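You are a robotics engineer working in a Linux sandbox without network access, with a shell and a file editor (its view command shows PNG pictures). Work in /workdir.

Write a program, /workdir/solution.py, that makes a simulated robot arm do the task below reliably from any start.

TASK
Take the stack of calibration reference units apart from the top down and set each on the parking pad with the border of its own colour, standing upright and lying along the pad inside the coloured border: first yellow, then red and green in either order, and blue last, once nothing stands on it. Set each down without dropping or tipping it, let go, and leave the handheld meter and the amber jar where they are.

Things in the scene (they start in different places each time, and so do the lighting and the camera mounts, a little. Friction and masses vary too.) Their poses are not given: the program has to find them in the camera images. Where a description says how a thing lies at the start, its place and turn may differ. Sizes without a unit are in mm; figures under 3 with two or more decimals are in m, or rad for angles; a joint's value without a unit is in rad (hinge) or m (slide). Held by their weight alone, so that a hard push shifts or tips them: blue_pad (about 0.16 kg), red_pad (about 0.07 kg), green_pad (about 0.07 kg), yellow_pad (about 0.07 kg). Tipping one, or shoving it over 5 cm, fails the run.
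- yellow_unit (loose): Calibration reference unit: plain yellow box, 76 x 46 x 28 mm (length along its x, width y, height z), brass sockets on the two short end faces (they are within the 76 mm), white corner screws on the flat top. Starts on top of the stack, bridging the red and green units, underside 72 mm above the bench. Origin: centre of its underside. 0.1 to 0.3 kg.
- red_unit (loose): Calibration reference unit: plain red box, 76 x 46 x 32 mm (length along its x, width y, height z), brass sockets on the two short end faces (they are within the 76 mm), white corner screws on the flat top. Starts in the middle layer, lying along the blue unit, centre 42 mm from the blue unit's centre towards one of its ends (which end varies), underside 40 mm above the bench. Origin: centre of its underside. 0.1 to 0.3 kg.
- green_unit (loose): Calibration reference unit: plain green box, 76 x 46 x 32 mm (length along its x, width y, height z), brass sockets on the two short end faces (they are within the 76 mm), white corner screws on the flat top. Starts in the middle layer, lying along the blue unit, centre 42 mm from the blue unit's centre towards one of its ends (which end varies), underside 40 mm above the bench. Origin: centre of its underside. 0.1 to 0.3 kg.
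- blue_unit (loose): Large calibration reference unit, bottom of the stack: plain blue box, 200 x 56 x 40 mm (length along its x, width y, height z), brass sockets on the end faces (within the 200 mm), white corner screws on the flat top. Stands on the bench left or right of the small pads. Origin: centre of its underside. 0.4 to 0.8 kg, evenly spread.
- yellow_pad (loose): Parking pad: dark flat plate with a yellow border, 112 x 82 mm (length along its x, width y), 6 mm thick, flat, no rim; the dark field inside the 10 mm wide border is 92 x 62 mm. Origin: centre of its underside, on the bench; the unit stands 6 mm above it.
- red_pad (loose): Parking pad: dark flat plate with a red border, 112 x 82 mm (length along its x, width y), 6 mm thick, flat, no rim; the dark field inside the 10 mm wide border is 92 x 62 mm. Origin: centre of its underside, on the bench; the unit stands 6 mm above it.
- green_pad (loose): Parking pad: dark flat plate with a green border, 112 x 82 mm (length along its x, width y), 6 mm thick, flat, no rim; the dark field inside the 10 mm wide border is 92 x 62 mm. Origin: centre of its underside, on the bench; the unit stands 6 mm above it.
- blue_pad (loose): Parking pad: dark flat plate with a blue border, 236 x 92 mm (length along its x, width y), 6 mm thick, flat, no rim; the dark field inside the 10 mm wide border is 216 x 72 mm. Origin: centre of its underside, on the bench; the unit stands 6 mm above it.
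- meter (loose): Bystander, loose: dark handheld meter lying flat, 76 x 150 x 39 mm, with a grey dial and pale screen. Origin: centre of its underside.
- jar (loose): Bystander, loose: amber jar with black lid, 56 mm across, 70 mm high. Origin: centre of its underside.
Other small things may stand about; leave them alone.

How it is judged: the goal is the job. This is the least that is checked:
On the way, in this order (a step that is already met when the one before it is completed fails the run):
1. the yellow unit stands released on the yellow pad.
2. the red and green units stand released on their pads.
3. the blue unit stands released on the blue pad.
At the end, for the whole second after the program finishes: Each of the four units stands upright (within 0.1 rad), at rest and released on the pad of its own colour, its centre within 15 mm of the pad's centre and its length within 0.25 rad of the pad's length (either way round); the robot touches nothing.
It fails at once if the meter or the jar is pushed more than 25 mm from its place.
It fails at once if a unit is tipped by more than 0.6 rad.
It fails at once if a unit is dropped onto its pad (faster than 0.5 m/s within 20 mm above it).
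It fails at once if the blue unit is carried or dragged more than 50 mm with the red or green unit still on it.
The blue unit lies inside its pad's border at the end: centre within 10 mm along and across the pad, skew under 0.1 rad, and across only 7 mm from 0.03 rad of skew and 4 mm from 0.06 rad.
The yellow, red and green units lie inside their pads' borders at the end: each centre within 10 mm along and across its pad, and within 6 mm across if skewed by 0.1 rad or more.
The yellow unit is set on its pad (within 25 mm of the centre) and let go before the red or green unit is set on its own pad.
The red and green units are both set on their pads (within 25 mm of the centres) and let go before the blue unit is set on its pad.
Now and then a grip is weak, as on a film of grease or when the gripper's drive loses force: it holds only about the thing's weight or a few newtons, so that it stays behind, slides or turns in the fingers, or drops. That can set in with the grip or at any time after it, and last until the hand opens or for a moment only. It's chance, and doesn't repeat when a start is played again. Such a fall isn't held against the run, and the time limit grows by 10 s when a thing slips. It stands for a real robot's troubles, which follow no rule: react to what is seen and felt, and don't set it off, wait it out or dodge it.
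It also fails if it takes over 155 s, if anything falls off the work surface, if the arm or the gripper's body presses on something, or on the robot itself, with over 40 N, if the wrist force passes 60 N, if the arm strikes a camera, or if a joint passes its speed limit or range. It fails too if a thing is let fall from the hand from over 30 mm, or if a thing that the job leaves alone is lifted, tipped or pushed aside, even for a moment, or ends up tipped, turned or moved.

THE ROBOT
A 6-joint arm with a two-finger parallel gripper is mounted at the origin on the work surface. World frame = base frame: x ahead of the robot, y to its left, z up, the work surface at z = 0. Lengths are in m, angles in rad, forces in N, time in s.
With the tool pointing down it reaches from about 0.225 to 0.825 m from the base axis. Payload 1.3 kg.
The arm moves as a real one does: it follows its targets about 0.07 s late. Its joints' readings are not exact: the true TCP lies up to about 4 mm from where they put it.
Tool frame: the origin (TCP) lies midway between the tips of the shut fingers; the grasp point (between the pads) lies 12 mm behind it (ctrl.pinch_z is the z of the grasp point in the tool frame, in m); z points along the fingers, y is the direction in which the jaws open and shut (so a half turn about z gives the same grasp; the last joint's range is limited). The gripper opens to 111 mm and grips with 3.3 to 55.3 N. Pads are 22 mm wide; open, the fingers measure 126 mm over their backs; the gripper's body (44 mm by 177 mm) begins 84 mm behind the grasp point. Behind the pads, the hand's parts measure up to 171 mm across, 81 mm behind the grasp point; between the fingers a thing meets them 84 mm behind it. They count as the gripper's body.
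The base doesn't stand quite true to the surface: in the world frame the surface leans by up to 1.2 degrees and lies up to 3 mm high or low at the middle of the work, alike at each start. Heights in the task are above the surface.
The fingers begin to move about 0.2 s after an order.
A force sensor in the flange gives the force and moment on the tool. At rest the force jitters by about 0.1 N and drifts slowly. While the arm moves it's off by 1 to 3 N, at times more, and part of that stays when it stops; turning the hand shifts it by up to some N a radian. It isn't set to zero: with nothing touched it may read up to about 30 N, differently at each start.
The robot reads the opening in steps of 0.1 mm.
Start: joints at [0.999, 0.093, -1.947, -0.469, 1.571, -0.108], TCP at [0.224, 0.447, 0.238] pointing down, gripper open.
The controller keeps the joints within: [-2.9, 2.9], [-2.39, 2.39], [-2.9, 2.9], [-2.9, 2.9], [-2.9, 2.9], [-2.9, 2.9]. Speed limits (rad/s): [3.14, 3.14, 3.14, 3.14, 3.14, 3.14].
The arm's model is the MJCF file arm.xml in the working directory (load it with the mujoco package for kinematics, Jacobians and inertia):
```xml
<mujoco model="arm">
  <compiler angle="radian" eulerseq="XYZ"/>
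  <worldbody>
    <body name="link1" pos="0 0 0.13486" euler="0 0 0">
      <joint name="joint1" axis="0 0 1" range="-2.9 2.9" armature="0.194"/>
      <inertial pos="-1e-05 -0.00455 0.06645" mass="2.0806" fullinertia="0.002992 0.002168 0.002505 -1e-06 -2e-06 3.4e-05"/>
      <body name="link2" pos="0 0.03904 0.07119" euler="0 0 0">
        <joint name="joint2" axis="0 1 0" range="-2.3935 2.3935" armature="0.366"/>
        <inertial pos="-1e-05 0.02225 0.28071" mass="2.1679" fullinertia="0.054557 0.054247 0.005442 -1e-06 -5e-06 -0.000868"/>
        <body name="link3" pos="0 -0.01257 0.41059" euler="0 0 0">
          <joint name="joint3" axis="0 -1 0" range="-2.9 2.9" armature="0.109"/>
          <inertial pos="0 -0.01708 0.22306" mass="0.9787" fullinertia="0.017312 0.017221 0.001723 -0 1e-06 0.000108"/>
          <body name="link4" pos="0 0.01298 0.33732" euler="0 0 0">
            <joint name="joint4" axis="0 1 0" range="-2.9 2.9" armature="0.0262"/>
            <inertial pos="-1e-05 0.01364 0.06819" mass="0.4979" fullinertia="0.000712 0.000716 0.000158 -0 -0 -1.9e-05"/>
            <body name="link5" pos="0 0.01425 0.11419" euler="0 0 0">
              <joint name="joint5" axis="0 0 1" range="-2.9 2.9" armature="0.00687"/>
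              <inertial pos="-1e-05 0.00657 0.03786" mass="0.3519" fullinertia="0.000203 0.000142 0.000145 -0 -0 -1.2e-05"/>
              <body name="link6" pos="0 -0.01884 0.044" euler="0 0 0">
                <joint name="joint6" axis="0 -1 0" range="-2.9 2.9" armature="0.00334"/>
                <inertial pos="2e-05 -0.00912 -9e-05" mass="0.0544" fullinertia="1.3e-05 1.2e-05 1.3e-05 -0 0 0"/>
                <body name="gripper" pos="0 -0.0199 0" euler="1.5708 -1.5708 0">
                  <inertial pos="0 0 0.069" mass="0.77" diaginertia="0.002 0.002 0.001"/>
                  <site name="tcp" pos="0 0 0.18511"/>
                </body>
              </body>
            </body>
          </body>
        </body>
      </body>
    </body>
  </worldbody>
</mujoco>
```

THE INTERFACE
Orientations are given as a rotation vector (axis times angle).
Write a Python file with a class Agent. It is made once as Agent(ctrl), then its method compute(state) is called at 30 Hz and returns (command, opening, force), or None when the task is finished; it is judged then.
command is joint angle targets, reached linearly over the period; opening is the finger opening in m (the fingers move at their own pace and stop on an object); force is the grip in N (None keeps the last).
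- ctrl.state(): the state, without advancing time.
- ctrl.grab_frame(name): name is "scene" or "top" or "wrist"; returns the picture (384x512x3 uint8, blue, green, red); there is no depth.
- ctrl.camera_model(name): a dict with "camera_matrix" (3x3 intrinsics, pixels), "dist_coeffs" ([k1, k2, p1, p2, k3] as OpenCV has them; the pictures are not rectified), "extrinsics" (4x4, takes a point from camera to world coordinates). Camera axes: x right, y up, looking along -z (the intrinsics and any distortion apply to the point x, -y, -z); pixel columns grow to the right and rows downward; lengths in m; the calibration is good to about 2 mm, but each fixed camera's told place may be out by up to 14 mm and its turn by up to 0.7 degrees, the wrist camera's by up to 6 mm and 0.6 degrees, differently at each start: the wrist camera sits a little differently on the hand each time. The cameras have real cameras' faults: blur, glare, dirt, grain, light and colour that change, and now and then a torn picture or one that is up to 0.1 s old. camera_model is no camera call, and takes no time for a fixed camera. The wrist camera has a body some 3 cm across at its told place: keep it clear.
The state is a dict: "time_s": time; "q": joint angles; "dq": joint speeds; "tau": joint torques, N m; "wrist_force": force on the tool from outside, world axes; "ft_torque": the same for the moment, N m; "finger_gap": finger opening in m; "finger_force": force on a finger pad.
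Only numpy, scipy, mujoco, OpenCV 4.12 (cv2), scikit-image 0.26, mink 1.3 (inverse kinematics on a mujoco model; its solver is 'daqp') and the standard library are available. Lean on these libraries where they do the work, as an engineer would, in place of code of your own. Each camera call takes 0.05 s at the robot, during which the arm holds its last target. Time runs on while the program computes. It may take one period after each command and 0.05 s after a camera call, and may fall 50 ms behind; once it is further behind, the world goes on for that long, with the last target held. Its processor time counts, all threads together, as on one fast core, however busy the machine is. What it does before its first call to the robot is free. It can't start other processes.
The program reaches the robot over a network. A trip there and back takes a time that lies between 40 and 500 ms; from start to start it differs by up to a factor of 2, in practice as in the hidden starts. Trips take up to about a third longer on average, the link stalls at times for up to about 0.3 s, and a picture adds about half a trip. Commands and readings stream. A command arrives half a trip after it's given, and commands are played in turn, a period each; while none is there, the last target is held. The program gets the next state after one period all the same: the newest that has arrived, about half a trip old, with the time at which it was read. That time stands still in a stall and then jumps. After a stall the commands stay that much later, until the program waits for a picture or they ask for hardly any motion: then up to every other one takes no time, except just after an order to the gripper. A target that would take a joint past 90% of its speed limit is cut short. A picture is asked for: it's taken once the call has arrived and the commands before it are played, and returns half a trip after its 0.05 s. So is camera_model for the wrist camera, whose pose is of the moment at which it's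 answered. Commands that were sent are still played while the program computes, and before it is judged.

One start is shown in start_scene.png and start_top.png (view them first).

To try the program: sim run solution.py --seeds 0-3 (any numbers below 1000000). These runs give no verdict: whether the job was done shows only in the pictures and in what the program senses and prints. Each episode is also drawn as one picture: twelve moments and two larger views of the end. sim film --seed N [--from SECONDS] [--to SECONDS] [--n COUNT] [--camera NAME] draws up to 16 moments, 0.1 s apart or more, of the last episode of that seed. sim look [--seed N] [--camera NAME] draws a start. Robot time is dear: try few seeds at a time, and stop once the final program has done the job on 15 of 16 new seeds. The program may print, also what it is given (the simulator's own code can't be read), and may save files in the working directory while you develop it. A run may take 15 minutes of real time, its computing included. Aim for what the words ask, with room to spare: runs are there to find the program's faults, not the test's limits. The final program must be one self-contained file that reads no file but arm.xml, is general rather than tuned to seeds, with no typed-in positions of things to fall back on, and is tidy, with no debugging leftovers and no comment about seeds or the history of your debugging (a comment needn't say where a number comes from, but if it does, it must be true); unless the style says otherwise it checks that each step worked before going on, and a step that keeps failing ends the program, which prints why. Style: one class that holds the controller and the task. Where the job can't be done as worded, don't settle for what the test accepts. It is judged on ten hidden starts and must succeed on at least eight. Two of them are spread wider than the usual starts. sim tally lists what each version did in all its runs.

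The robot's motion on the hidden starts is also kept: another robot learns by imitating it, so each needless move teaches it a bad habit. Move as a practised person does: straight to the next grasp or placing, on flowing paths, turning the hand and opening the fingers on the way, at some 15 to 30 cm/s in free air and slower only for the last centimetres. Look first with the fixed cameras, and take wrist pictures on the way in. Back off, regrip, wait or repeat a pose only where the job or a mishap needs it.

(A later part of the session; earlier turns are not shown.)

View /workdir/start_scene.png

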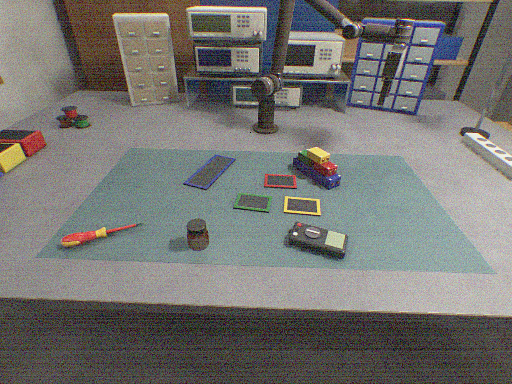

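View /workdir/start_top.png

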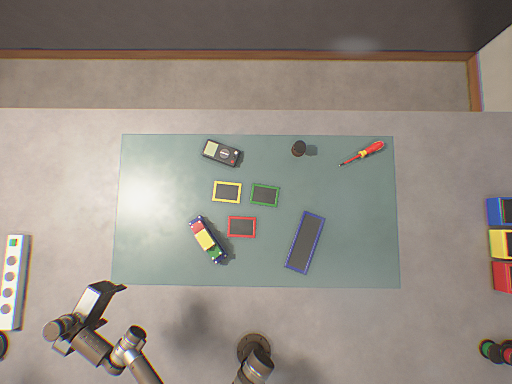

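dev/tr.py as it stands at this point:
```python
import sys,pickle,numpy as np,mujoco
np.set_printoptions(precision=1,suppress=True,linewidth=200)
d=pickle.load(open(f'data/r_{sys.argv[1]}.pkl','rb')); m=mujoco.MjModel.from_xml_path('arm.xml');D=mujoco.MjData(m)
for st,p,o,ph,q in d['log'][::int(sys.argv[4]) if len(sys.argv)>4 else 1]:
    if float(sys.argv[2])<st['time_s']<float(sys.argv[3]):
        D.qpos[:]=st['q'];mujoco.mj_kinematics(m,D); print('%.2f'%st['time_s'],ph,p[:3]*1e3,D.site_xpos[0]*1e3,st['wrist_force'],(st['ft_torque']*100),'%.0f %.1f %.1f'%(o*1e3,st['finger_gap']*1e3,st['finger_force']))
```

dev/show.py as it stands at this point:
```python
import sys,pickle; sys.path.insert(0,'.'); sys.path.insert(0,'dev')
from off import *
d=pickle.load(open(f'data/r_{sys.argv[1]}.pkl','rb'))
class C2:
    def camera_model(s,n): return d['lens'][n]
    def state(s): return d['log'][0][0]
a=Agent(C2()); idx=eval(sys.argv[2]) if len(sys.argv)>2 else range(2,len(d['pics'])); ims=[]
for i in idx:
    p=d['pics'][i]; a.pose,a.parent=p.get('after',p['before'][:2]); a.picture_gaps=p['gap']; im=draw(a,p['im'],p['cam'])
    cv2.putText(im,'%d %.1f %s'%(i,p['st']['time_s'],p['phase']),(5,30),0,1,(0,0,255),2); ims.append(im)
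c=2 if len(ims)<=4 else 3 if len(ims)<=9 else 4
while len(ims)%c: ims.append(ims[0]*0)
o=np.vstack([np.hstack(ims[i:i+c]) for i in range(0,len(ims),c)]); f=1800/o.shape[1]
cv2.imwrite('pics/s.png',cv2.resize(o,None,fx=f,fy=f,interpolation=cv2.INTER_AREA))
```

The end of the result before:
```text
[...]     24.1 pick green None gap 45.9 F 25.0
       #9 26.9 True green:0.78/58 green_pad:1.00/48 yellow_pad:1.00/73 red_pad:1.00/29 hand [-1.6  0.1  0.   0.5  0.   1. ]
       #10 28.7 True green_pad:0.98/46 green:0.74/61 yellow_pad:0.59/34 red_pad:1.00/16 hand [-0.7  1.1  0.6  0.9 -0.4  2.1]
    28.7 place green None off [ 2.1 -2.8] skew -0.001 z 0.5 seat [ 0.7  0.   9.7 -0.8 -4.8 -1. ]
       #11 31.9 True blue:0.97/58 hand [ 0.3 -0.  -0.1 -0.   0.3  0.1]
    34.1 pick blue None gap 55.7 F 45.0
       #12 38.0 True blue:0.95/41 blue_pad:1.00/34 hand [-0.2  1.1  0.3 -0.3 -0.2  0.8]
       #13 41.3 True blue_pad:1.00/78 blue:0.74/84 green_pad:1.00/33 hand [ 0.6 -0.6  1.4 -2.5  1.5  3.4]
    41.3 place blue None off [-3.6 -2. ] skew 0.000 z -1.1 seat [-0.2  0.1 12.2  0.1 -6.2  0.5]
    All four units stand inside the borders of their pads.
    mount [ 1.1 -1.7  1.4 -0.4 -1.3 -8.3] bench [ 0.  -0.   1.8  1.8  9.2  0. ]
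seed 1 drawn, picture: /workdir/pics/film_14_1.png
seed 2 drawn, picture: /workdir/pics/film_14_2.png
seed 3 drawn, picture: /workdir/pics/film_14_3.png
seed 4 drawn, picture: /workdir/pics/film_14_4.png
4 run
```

```bash
cd /workdir; python3 dev/tr.py 4538282 7.3 10.3 2; python3 dev/tr.py 4511336 24.5 25.8; python3 dev/tr.py 4697771 32.3 34.2; python3 dev/show.py 4538282 '[3,4,9,10,12,13]'
```

View /workdir/pics/s.png

```text
7.33 place yellow [645.8 -66.8  54. ] [636.7 -56.9 100.2] [-14.   -2.2  -5.2] [ -6.9  47.8 -15. ] 0 45.9 25.0
7.39 place yellow [645.8 -66.8  48.6] [638.7 -69.8  93.9] [-16.   -6.1  -6.2] [-38.1  54.3 -14.1] 0 45.9 25.0
7.45 place yellow [645.8 -66.8  45.6] [640.4 -72.   86.7] [-16.   -2.7  -6.5] [ -8.3  49.4 -15.3] 0 45.9 25.0
7.52 place yellow [645.8 -66.8  44.2] [642.6 -72.   77.6] [-16.6  -2.8  -6.7] [ -2.5  51.2 -14.6] 0 45.9 25.0
7.58 place yellow [645.8 -66.8  43.9] [644.7 -72.4  70.4] [-16.1  -2.4  -6.4] [ -3.1  53.6 -14.9] 0 45.9 25.0
7.62 place yellow [645.8 -66.8  43.9] [646.2 -72.8  64.9] [-15.2  -2.1  -6.1] [ -4.9  47.7 -14.5] 0 45.9 25.0
8.07 place yellow [645.8 -66.8  43.8] [646.1 -68.8  44.8] [-15.8  -2.5  -7. ] [ -3.   52.3 -15.2] 0 45.9 25.0
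8.12 place yellow [645.9 -66.7  43.5] [646.  -68.2  44.6] [-15.7  -2.4  -6.9] [ -2.5  53.6 -15.2] 0 45.9 25.0
8.22 place yellow [646.1 -66.3  42.3] [645.9 -67.4  44.3] [-15.8  -1.9  -6.8] [ -3.1  51.7 -15.7] 0 45.9 25.0
8.28 place yellow [646.4 -65.4  40. ] [645.9 -67.1  44.2] [-15.7  -2.1  -6.4] [ -2.6  52.1 -15.1] 0 45.9 25.0
8.36 place yellow [647.  -64.2  36.5] [645.9 -66.9  44.1] [-15.8  -1.8  -6.7] [ -2.9  52.6 -14.8] 0 45.9 25.0
8.43 place yellow [647.8 -62.6  31.9] [646.  -66.7  43.9] [-16.1  -2.2  -6.5] [ -4.2  52.8 -13.8] 0 45.9 25.0
8.50 place yellow [648.6 -60.9  27. ] [646.2 -66.5  43. ] [-16.4  -2.3  -6.5] [ -3.3  53.4 -13.3] 0 45.9 25.0
8.56 place yellow [649.3 -59.5  22.3] [646.6 -66.   41.5] [-16.2  -2.5  -6.6] [ -3.5  53.1 -15.1] 0 45.9 25.0
8.62 place yellow [649.8 -58.4  18.4] [647.1 -65.1  38.5] [-15.9  -2.9  -6.4] [ -5.1  52.7 -15.3] 0 45.9 25.0
8.68 place yellow [650.1 -57.8  15.3] [647.6 -63.7  34.8] [-15.5  -2.3  -6.4] [ -4.4  52.8 -14.8] 0 45.9 25.0
8.76 place yellow [650.2 -57.6  13. ] [648.2 -61.5  29. ] [-15.6  -1.9  -7. ] [ -3.3  52.6 -14.4] 0 45.9 25.0
8.82 place yellow [650.2 -57.5  11.3] [648.7 -59.6  23.8] [-15.7  -2.2  -6.9] [ -5.2  54.5 -15.4] 0 45.9 25.0
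8.90 place yellow [650.2 -57.5  10. ] [649.  -57.9  19. ] [-15.6  -1.6  -6.7] [ -3.7  55.3 -14.7] 0 45.9 25.0
8.97 place yellow [650.2 -57.5   8.9] [649.8 -56.6  16.1] [-14.7  -2.3  -6.6] [ -2.6  50.9 -15.2] 0 45.9 25.0
9.02 place yellow [650.2 -57.5   8.1] [650.  -55.8  14.1] [-15.4  -2.4  -6.8] [ -3.9  52.5 -14.2] 0 45.9 25.0
9.10 place yellow [650.2 -57.5   7.4] [650.3 -54.7  11.7] [-15.4  -2.4  -6.1] [ -3.7  51.7 -14.6] 0 45.9 25.0
9.15 place yellow [650.2 -57.5   6.8] [650.6 -54.3  10.8] [-15.6  -1.9  -6. ] [ -3.1  50.9 -14.6] 0 45.9 25.0
9.19 place yellow [650.2 -57.5   6.1] [650.7 -54.   10.2] [-16.1  -2.4  -6.3] [ -2.8  52.7 -14.6] 0 45.9 25.0
9.30 place yellow [650.2 -57.5   5.5] [651.6 -53.7  10. ] [-16.7  -2.6  -4.4] [ -0.3  70.5 -14.2] 0 45.9 25.0
9.37 place yellow [650.2 -57.5  10. ] [652.2 -53.6  10. ] [-17.5  -2.4  -0.5] [  5.8 101.  -13.8] 72 45.9 24.9
9.42 place yellow [650.2 -57.5  10. ] [652.6 -53.6  10. ] [-17.   -2.   -0.8] [  2.7  89.7 -15. ] 72 45.9 24.9
9.48 place yellow [650.2 -57.5  10. ] [653.  -53.7  10. ] [-17.5  -2.1   2.2] [  6.  111.1 -15.5] 72 45.9 24.9
9.57 place yellow [650.2 -57.5  10. ] [653.6 -53.9  10. ] [-18.3  -2.4   3.7] [  6.6 122.8 -14.8] 72 45.9 24.9
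9.62 place yellow [650.2 -57.5  10. ] [653.7 -53.9  10. ] [-17.7  -2.2   3.9] [  5.5 113.8 -15.7] 72 45.9 24.9
9.68 pick red [650.2 -57.5  10. ] [653.7 -53.9  10. ] [-14.5  -2.6   1.6] [ -3.   45.6 -15.1] 72 45.9 24.9
10.10 pick red [650.2 -57.5  10.3] [649.5 -55.8   6.7] [-15.7  -1.9  -4.9] [ -3.1  50.8 -15.7] 72 71.8 0.0
10.18 pick red [650.2 -57.5  11.6] [648.4 -56.6   5.6] [-16.3  -2.5  -5.4] [ -2.   56.3 -14.3] 72 72.0 0.0
10.24 pick red [650.2 -57.5  14.6] [649.3 -57.1   7.2] [-15.7  -1.7  -5.2] [ -3.4  53.5 -15.4] 72 72.0 0.0
24.52 pick green [ 554.6 -162.6   42.7] [ 554.7 -162.7   42.9] [  3.9 -11.9  -7. ] [-17.3   5.1 -10.5] 0 45.9 25.0
24.57 pick green [ 554.6 -162.6   42.8] [ 554.7 -162.7   42.9] [  3.2 -12.3  -6.3] [-17.8  11.2 -10.2] 0 45.9 25.0
24.60 pick green [ 554.6 -162.6   43.1] [ 554.7 -162.7   42.9] [  3.2 -12.1  -6. ] [-16.2  12.9 -10.2] 0 45.9 25.0
24.62 pick green [ 554.6 -162.6   43.5] [ 554.7 -162.7   42.9] [  3.3 -11.8  -6.5] [-16.6   6.5  -9.5] 0 45.9 25.0
24.66 pick green [ 554.6 -162.6   44.3] [ 554.7 -162.7   42.9] [  3.5 -12.3  -6.4] [-18.4   8.3  -9.9] 0 45.9 25.0
24.71 pick green [ 554.6 -162.6   45.6] [ 554.7 -162.7   42.9] [  3.3 -12.1  -6.1] [-16.9  10.3 -11.7] 0 45.9 18.0
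24.73 pick green [ 554.6 -162.6   47.3] [ 554.7 -162.7   42.9] [  3.8 -12.   -6.6] [-20.2   4.5 -10. ] 0 45.9 16.1
24.77 pick green [ 554.6 -162.6   49.6] [ 554.7 -162.7   42.9] [  3.7 -12.4  -6.4] [-20.6   7.3 -11.2] 0 45.9 15.3
24.80 pick green [ 554.6 -162.6   52.5] [ 554.7 -162.7   42.9] [  3.5 -12.1  -6.6] [-21.    5.4  -9.7] 0 45.9 15.2
24.83 pick green [ 554.6 -162.6   56. ] [ 554.7 -162.7   42.9] [  3.4 -12.1  -6.4] [-20.8   2.6 -10.3] 0 45.9 15.1
24.87 pick green [ 554.6 -162.6   60. ] [ 554.7 -162.7   42.9] [  3.5 -12.2  -6.3] [-19.9   5.9 -10.1] 0 45.9 15.1
24.90 place green [ 554.6 -162.6   64.3] [ 554.7 -162.7   42.9] [  3.4 -12.   -6.7] [-18.4   5.5 -10.3] 0 45.9 15.1
24.93 place green [ 554.7 -162.5   69. ] [ 554.7 -162.7   42.9] [  3.3 -12.1  -6.5] [-20.9   6.7  -9.9] 0 45.9 15.1
24.96 place green [ 555.  -162.2   73.7] [ 554.7 -162.7   42.9] [  3.9 -12.   -5.9] [-21.    6.2 -10.2] 0 45.9 15.1
25.00 place green [ 555.5 -161.6   78.4] [ 554.6 -162.6   42.8] [  4.9 -12.9  -5.4] [-23.8  -8.3 -10.8] 0 45.9 15.1
25.03 place green [ 556.5 -160.6   82.8] [ 553.6 -162.1   42.8] [  5.1 -12.9  -6.7] [-24.5 -10.1 -10.8] 0 45.9 15.1
25.07 place green [ 558.  -159.1   86.8] [ 551.9 -161.4   42.8] [  3.7 -12.7  -8.4] [-20.4   1.8 -10.5] 0 45.9 15.1
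25.10 place green [ 560.1 -157.    90.3] [ 550.7 -160.7   43.9] [  4.2 -12.2  -9. ] [-16.2   0.7 -10.6] 0 45.9 15.1
25.12 place green [ 562.9 -154.2   93.3] [ 550.3 -160.6   45.1] [  4.2 -12.5  -8.6] [-17.8  -2.3 -10.6] 0 45.9 15.1
25.15 place green [ 566.4 -150.7   95.7] [ 549.9 -160.4   48.6] [  4.2 -12.1  -8.3] [-19.5  -3.7 -10.2] 0 45.9 15.1
25.18 place green [ 570.6 -146.6   97.6] [ 549.7 -160.4   52.8] [  3.7 -12.1  -8.4] [-17.3  -1.3  -9.9] 0 45.9 15.1
25.24 place green [ 575.4 -141.8   98.9] [ 549.9 -160.5   61. ] [  3.3 -12.9  -7.7] [-19.1   3.2  -9.9] 0 45.9 15.1
25.25 place green [ 580.7 -136.4   99.9] [ 550.  -160.6   62.2] [  3.3 -12.4  -7.9] [-19.7   3.7 -10.2] 0 45.9 15.1
25.27 place green [ 586.5 -130.7  100.5] [ 550.2 -160.5   65.9] [  3.7 -12.5  -7.6] [-21.7   4.3  -9.6] 0 45.8 15.1
25.31 place green [ 592.5 -124.7  100.9] [ 550.9 -160.2   70.8] [  3.4 -13.2  -7.6] [-23.    5.3 -11. ] 0 45.0 14.9
25.37 recover green [ 598.7 -118.5  101.2] [ 553.9 -158.9   79.6] [  3.  -13.   -5.9] [-23.1   3.  -10.1] 72 26.5 0.0
25.40 recover green [ 604.8 -112.4  101.3] [ 556.3 -157.3   84. ] [  3.  -12.9  -5.2] [-22.4   2.9 -10.2] 72 15.9 0.0
25.43 recover green [ 610.9 -106.3  101.5] [ 559.  -155.1   87.5] [  2.9 -13.1  -5. ] [-22.6   4.3 -10.3] 72 7.9 0.0
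25.47 recover green [ 616.6 -100.6  101.6] [ 562.1 -152.1   90.1] [  2.5 -13.6  -5.8] [-23.6   4.4 -10.8] 72 4.0 0.0
25.50 recover green [621.9 -95.3 101.8] [ 565.8 -148.2   92.2] [  3.1 -13.5  -7.6] [-22.6   2.  -10.2] 72 1.9 0.0
25.52 recover green [626.7 -90.5 101.9] [ 568.7 -144.9   93.9] [  3.1 -13.6  -8.1] [-21.9   2.9 -10.9] 72 1.2 0.0
25.56 recover green [630.9 -86.3 102. ] [ 573.6 -140.    96.9] [  2.2 -13.   -7.2] [-19.5  12.8  -9.7] 72 0.5 0.0
25.61 recover green [634.4 -82.8 102.1] [ 583.6 -132.1  101.1] [  3.9 -12.7  -5.2] [-20.7  -1.  -11. ] 72 0.4 0.0
25.63 recover green [637.2 -80.  102.2] [ 588.3 -127.6  102.2] [  3.4 -13.8  -5.4] [-19.4   1.5 -10.1] 72 0.4 0.0
25.63 recover green [639.3 -77.9 102.2] [ 588.3 -127.6  102.2] [  3.4 -13.8  -5.4] [-19.4   1.5 -10.1] 72 0.4 0.0
25.66 recover green [640.8 -76.4 102.3] [ 592.8 -123.   102.6] [  3.4 -13.1  -6.1] [-18.1   2.2 -10.7] 111 0.4 0.0
25.69 recover green [641.7 -75.5 102.4] [ 598.6 -116.6  102.6] [  3.9 -12.7  -6.6] [-18.2   0.8 -12.2] 111 0.4 0.0
25.76 recover green [642.  -75.2 102.6] [ 610.3 -104.   102.7] [  2.9 -12.7  -7.3] [-18.    0.3 -11.1] 111 0.4 0.0
32.32 pick blue [494.4 354.    8.2] [494.7 353.4   7.8] [ -0.8  -4.4 -20.9] [-24.8  63.8  -4.4] 0 55.7 45.0
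32.34 pick blue [494.4 354.    8.6] [494.7 353.4   7.8] [ -0.2  -4.6 -20.6] [-9.1 38.5 -4.8] 0 55.7 45.0
32.38 pick blue [494.4 354.    9.5] [494.7 353.4   7.8] [ -0.6  -4.2 -20.6] [-16.7  49.5  -5.1] 0 55.7 45.0
32.41 pick blue [494.4 354.   10.8] [494.7 353.4   7.8] [ -1.   -4.9 -20.3] [-22.9  60.3  -0.4] 0 55.7 45.0
32.46 pick blue [494.4 354.   12.6] [494.7 353.4   7.8] [ -1.   -4.6 -20.4] [-19.8  52.3   1.2] 0 56.0 20.8
32.48 pick blue [494.4 354.   14.9] [494.7 353.4   7.8] [ -0.6  -4.5 -20.4] [-14.6  44.5  -0.3] 0 56.0 19.8
32.48 pick blue [494.4 354.   17.7] [494.7 353.4   7.8] [ -0.6  -4.5 -20.4] [-14.6  44.5  -0.3] 0 56.0 19.8
32.56 pick blue [494.4 354.   20.8] [494.7 353.4   7.8] [ -0.4  -4.6 -20.8] [-15.   44.   -1.4] 0 56.0 18.8
32.59 pick blue [494.4 354.   24.1] [494.7 353.4   7.8] [ -0.8  -4.8 -20.6] [-15.3  44.8  -1.3] 0 56.0 18.8
32.62 pick blue [494.4 354.   27.4] [494.7 353.4   7.8] [ -1.   -4.9 -20.7] [-15.8  45.2  -2.2] 0 56.0 18.8
32.66 pick blue [494.4 354.   30.5] [494.7 353.4   7.8] [ -0.4  -4.5 -20.6] [-14.6  44.5  -2.7] 0 56.0 18.8
32.69 pick blue [494.4 354.   33.2] [494.7 353.4   7.8] [  0.1  -4.2 -21.1] [-5.8 28.6 -2.6] 0 56.0 18.8
32.73 pick blue [494.4 354.   35.6] [494.6 353.3   7.8] [  0.9  -3.5 -20.3] [ 2.9 13.  -3.4] 0 56.0 18.8
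32.74 pick blue [494.4 354.   37.4] [494.4 353.2   7.8] [  1.2  -3.4 -21. ] [ 7.7  5.  -5.3] 0 56.0 18.8
32.77 pick blue [494.4 354.   38.7] [493.6 352.8   7.9] [  1.3  -3.6 -22.3] [ 8.2  6.3 -7.5] 0 56.0 18.8
32.80 pick blue [494.4 354.   39.5] [492.2 352.    8.3] [ -0.5  -4.5 -23.6] [ 2.8 14.6 -6. ] 0 56.0 18.8
32.86 pick blue [494.4 354.   40. ] [491.8 351.2  12.4] [ -0.7  -3.7 -23.7] [-0.4 16.2 -6.7] 0 56.0 18.8
32.88 pick blue [494.4 354.   40.2] [491.8 351.2  14.2] [ -1.6  -4.5 -23.7] [-3.5 21.8 -6.1] 0 56.0 18.8
32.91 pick blue [494.4 354.   40.3] [491.9 351.1  18.1] [ -1.8  -4.9 -23.6] [-2.1 19.8 -5.1] 0 56.0 18.8
32.96 pick blue [494.4 354.   40.3] [492.  350.9  23.7] [ -0.7  -4.1 -23.4] [ 1.1  7.6 -5.6] 0 55.9 18.8
32.99 pick blue [494.4 354.   40.3] [491.9 351.2  27.2] [ -0.4  -4.6 -23. ] [-4.8 24.2 -6.1] 0 55.9 18.8
33.02 pick blue [494.4 354.   40.3] [491.9 351.4  30.3] [ -1.1  -4.6 -22.5] [-9.3 33.7 -6.3] 0 55.9 18.8
33.05 pick blue [494.4 354.   40.3] [491.8 351.7  32.2] [ -1.5  -4.7 -22.5] [-12.   41.5  -6.2] 0 55.9 18.8
33.08 pick blue [494.4 354.   40.3] [491.7 352.   34.2] [ -2.2  -5.2 -22.9] [-15.6  49.6  -5.9] 0 55.7 18.8
33.12 pick blue [494.4 354.   40.3] [491.7 352.3  35.7] [ -1.8  -5.  -23.4] [-18.   51.8  -7.6] 0 55.7 18.8
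33.15 pick blue [494.4 354.   40.2] [491.8 352.6  36.8] [ -1.9  -5.4 -22.7] [-18.5  50.3  -7.3] 0 55.6 18.8
33.18 pick blue [494.4 354.   40. ] [492.  352.9  37.6] [ -1.6  -4.9 -22.9] [-17.   49.1  -6.3] 0 55.6 18.8
33.22 pick blue [494.4 354.   39.7] [492.3 353.1  38.1] [ -1.5  -5.1 -23.2] [-16.1  49.6  -5.9] 0 55.5 18.8
33.23 pick blue [494.4 354.   39.4] [492.3 353.2  38.2] [ -1.7  -5.3 -23.5] [-15.9  46.9  -6.4] 0 55.5 18.8
33.25 pick blue [494.4 354.   38.9] [492.5 353.3  38.4] [ -1.5  -5.7 -23.1] [-15.4  48.4  -7.2] 0 55.4 18.8
33.28 pick blue [494.4 354.   38.2] [492.7 353.4  38.7] [ -1.6  -4.8 -23.3] [-16.6  47.9  -5.3] 0 55.4 18.8
33.34 pick blue [494.4 354.   37.5] [492.9 353.6  38.9] [ -1.7  -4.8 -23. ] [-17.4  49.9  -6.1] 0 55.3 18.8
33.38 pick blue [494.4 354.   36.6] [493.1 353.7  39.1] [ -1.8  -4.9 -23.2] [-17.4  48.5  -5.5] 0 55.2 18.8
33.41 pick blue [494.4 354.   35.7] [493.2 353.8  39.2] [ -1.7  -4.8 -23.3] [-15.5  49.7  -6.2] 0 55.2 18.8
33.43 pick blue [494.4 354.   34.7] [493.3 353.8  39.2] [ -1.3  -4.8 -23. ] [-15.9  48.9  -5.9] 0 55.2 18.8
33.49 pick blue [494.4 354.   33.6] [493.4 353.9  39.3] [ -1.6  -4.9 -23.1] [-16.8  49.4  -5.1] 0 55.1 18.8
33.52 pick blue [494.4 354.   32.5] [493.4 353.9  39.4] [ -1.8  -4.9 -23.1] [-15.9  48.5  -5.6] 0 55.1 18.8
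33.56 pick blue [494.4 354.   31.4] [493.4 353.9  39.4] [ -1.3  -4.8 -23.1] [-16.9  48.3  -5.7] 0 55.1 18.8
33.59 pick blue [494.4 354.   30.3] [493.5 354.   39.4] [ -2.2  -5.  -23.6] [-18.2  52.4  -6.7] 0 55.1 18.8
33.62 pick blue [494.4 354.   29.2] [493.8 354.2  39.6] [ -2.   -5.3 -23.5] [-20.2  53.2  -6.9] 0 55.0 18.8
33.66 pick blue [494.4 354.   28. ] [494.3 354.6  40.2] [ -1.8  -5.4 -21. ] [-18.5  53.8  -5.7] 0 54.2 19.4
33.69 recover blue [494.4 354.   38. ] [495.9 356.6  43. ] [ -1.7  -4.4 -20.7] [-6.4 32.2 -5.7] 82 46.0 0.0
33.73 recover blue [494.4 354.   38. ] [498.1 358.6  44.3] [  0.5  -2.9 -19.3] [ 9.7 19.7 -4.3] 82 35.3 0.0
33.76 recover blue [494.4 354.   38. ] [497.8 357.5  42.6] [ -1.1  -5.2 -20. ] [-8.8 33.1 -5.9] 82 24.7 0.1
33.78 recover blue [494.4 354.   38. ] [497.2 357.4  42.6] [ -6.3  -6.1 -19.1] [-17.8  70.4  -5.5] 82 16.8 0.0
33.82 recover blue [494.4 354.   38. ] [499.8 358.   42.2] [-4.1 -5.8 -6.4] [-63.  129.3  -4.2] 82 8.5 9.8
33.85 recover blue [494.4 354.   38. ] [500.  358.3  42.2] [-6.  -7.3 -6.9] [-63.5 130.   -5.1] 82 4.2 8.0
33.88 recover blue [494.4 354.   38. ] [500.8 358.8  42.2] [-4.9 -6.8 -7.6] [-50.5 104.3  -5.2] 82 2.1 7.0
33.92 recover blue [494.4 354.   38. ] [501.4 359.2  42.2] [-2.3 -5.4 -8.8] [-26.3  63.3  -5.7] 82 1.1 6.3
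33.95 recover blue [494.4 354.   38. ] [500.5 358.7  42.3] [  2.6  -3.4 -18.5] [ 25.3 -21.9  -6. ] 82 0.5 1.5
33.98 recover blue [494.4 354.   38. ] [499.3 357.9  42.3] [  1.1  -5.1 -19.4] [ 8.4  5.5 -6.7] 82 0.4 1.0
34.01 recover blue [494.4 354.   38.1] [498.7 357.6  42.3] [ -0.5  -4.2 -17.5] [-10.6  39.4  -5.8] 82 0.4 1.5
34.06 recover blue [494.4 354.   38.2] [498.7 357.5  42.2] [  1.6  -3.3 -17.2] [10.6 -1.3 -5.7] 82 0.4 1.9
34.09 recover blue [494.4 354.   38.4] [498.7 357.5  42.3] [  2.3  -2.6 -17.7] [ 22.2 -21.3  -7.6] 82 1.1 1.7
34.12 recover blue [494.4 354.   38.8] [498.7 357.3  42.3] [  2.   -2.9 -16.3] [ 17.9 -10.7  -6.1] 82 3.9 2.0
34.16 recover blue [494.4 354.   39.6] [498.8 357.   42.3] [  1.2  -3.3 -16.2] [12.2 -1.2 -6.3] 82 7.9 2.4
34.19 recover blue [494.4 354.   40.9] [499.  356.8  42.3] [  1.7  -3.1 -15.4] [14.  -4.7 -6.5] 82 12.6 2.6
```

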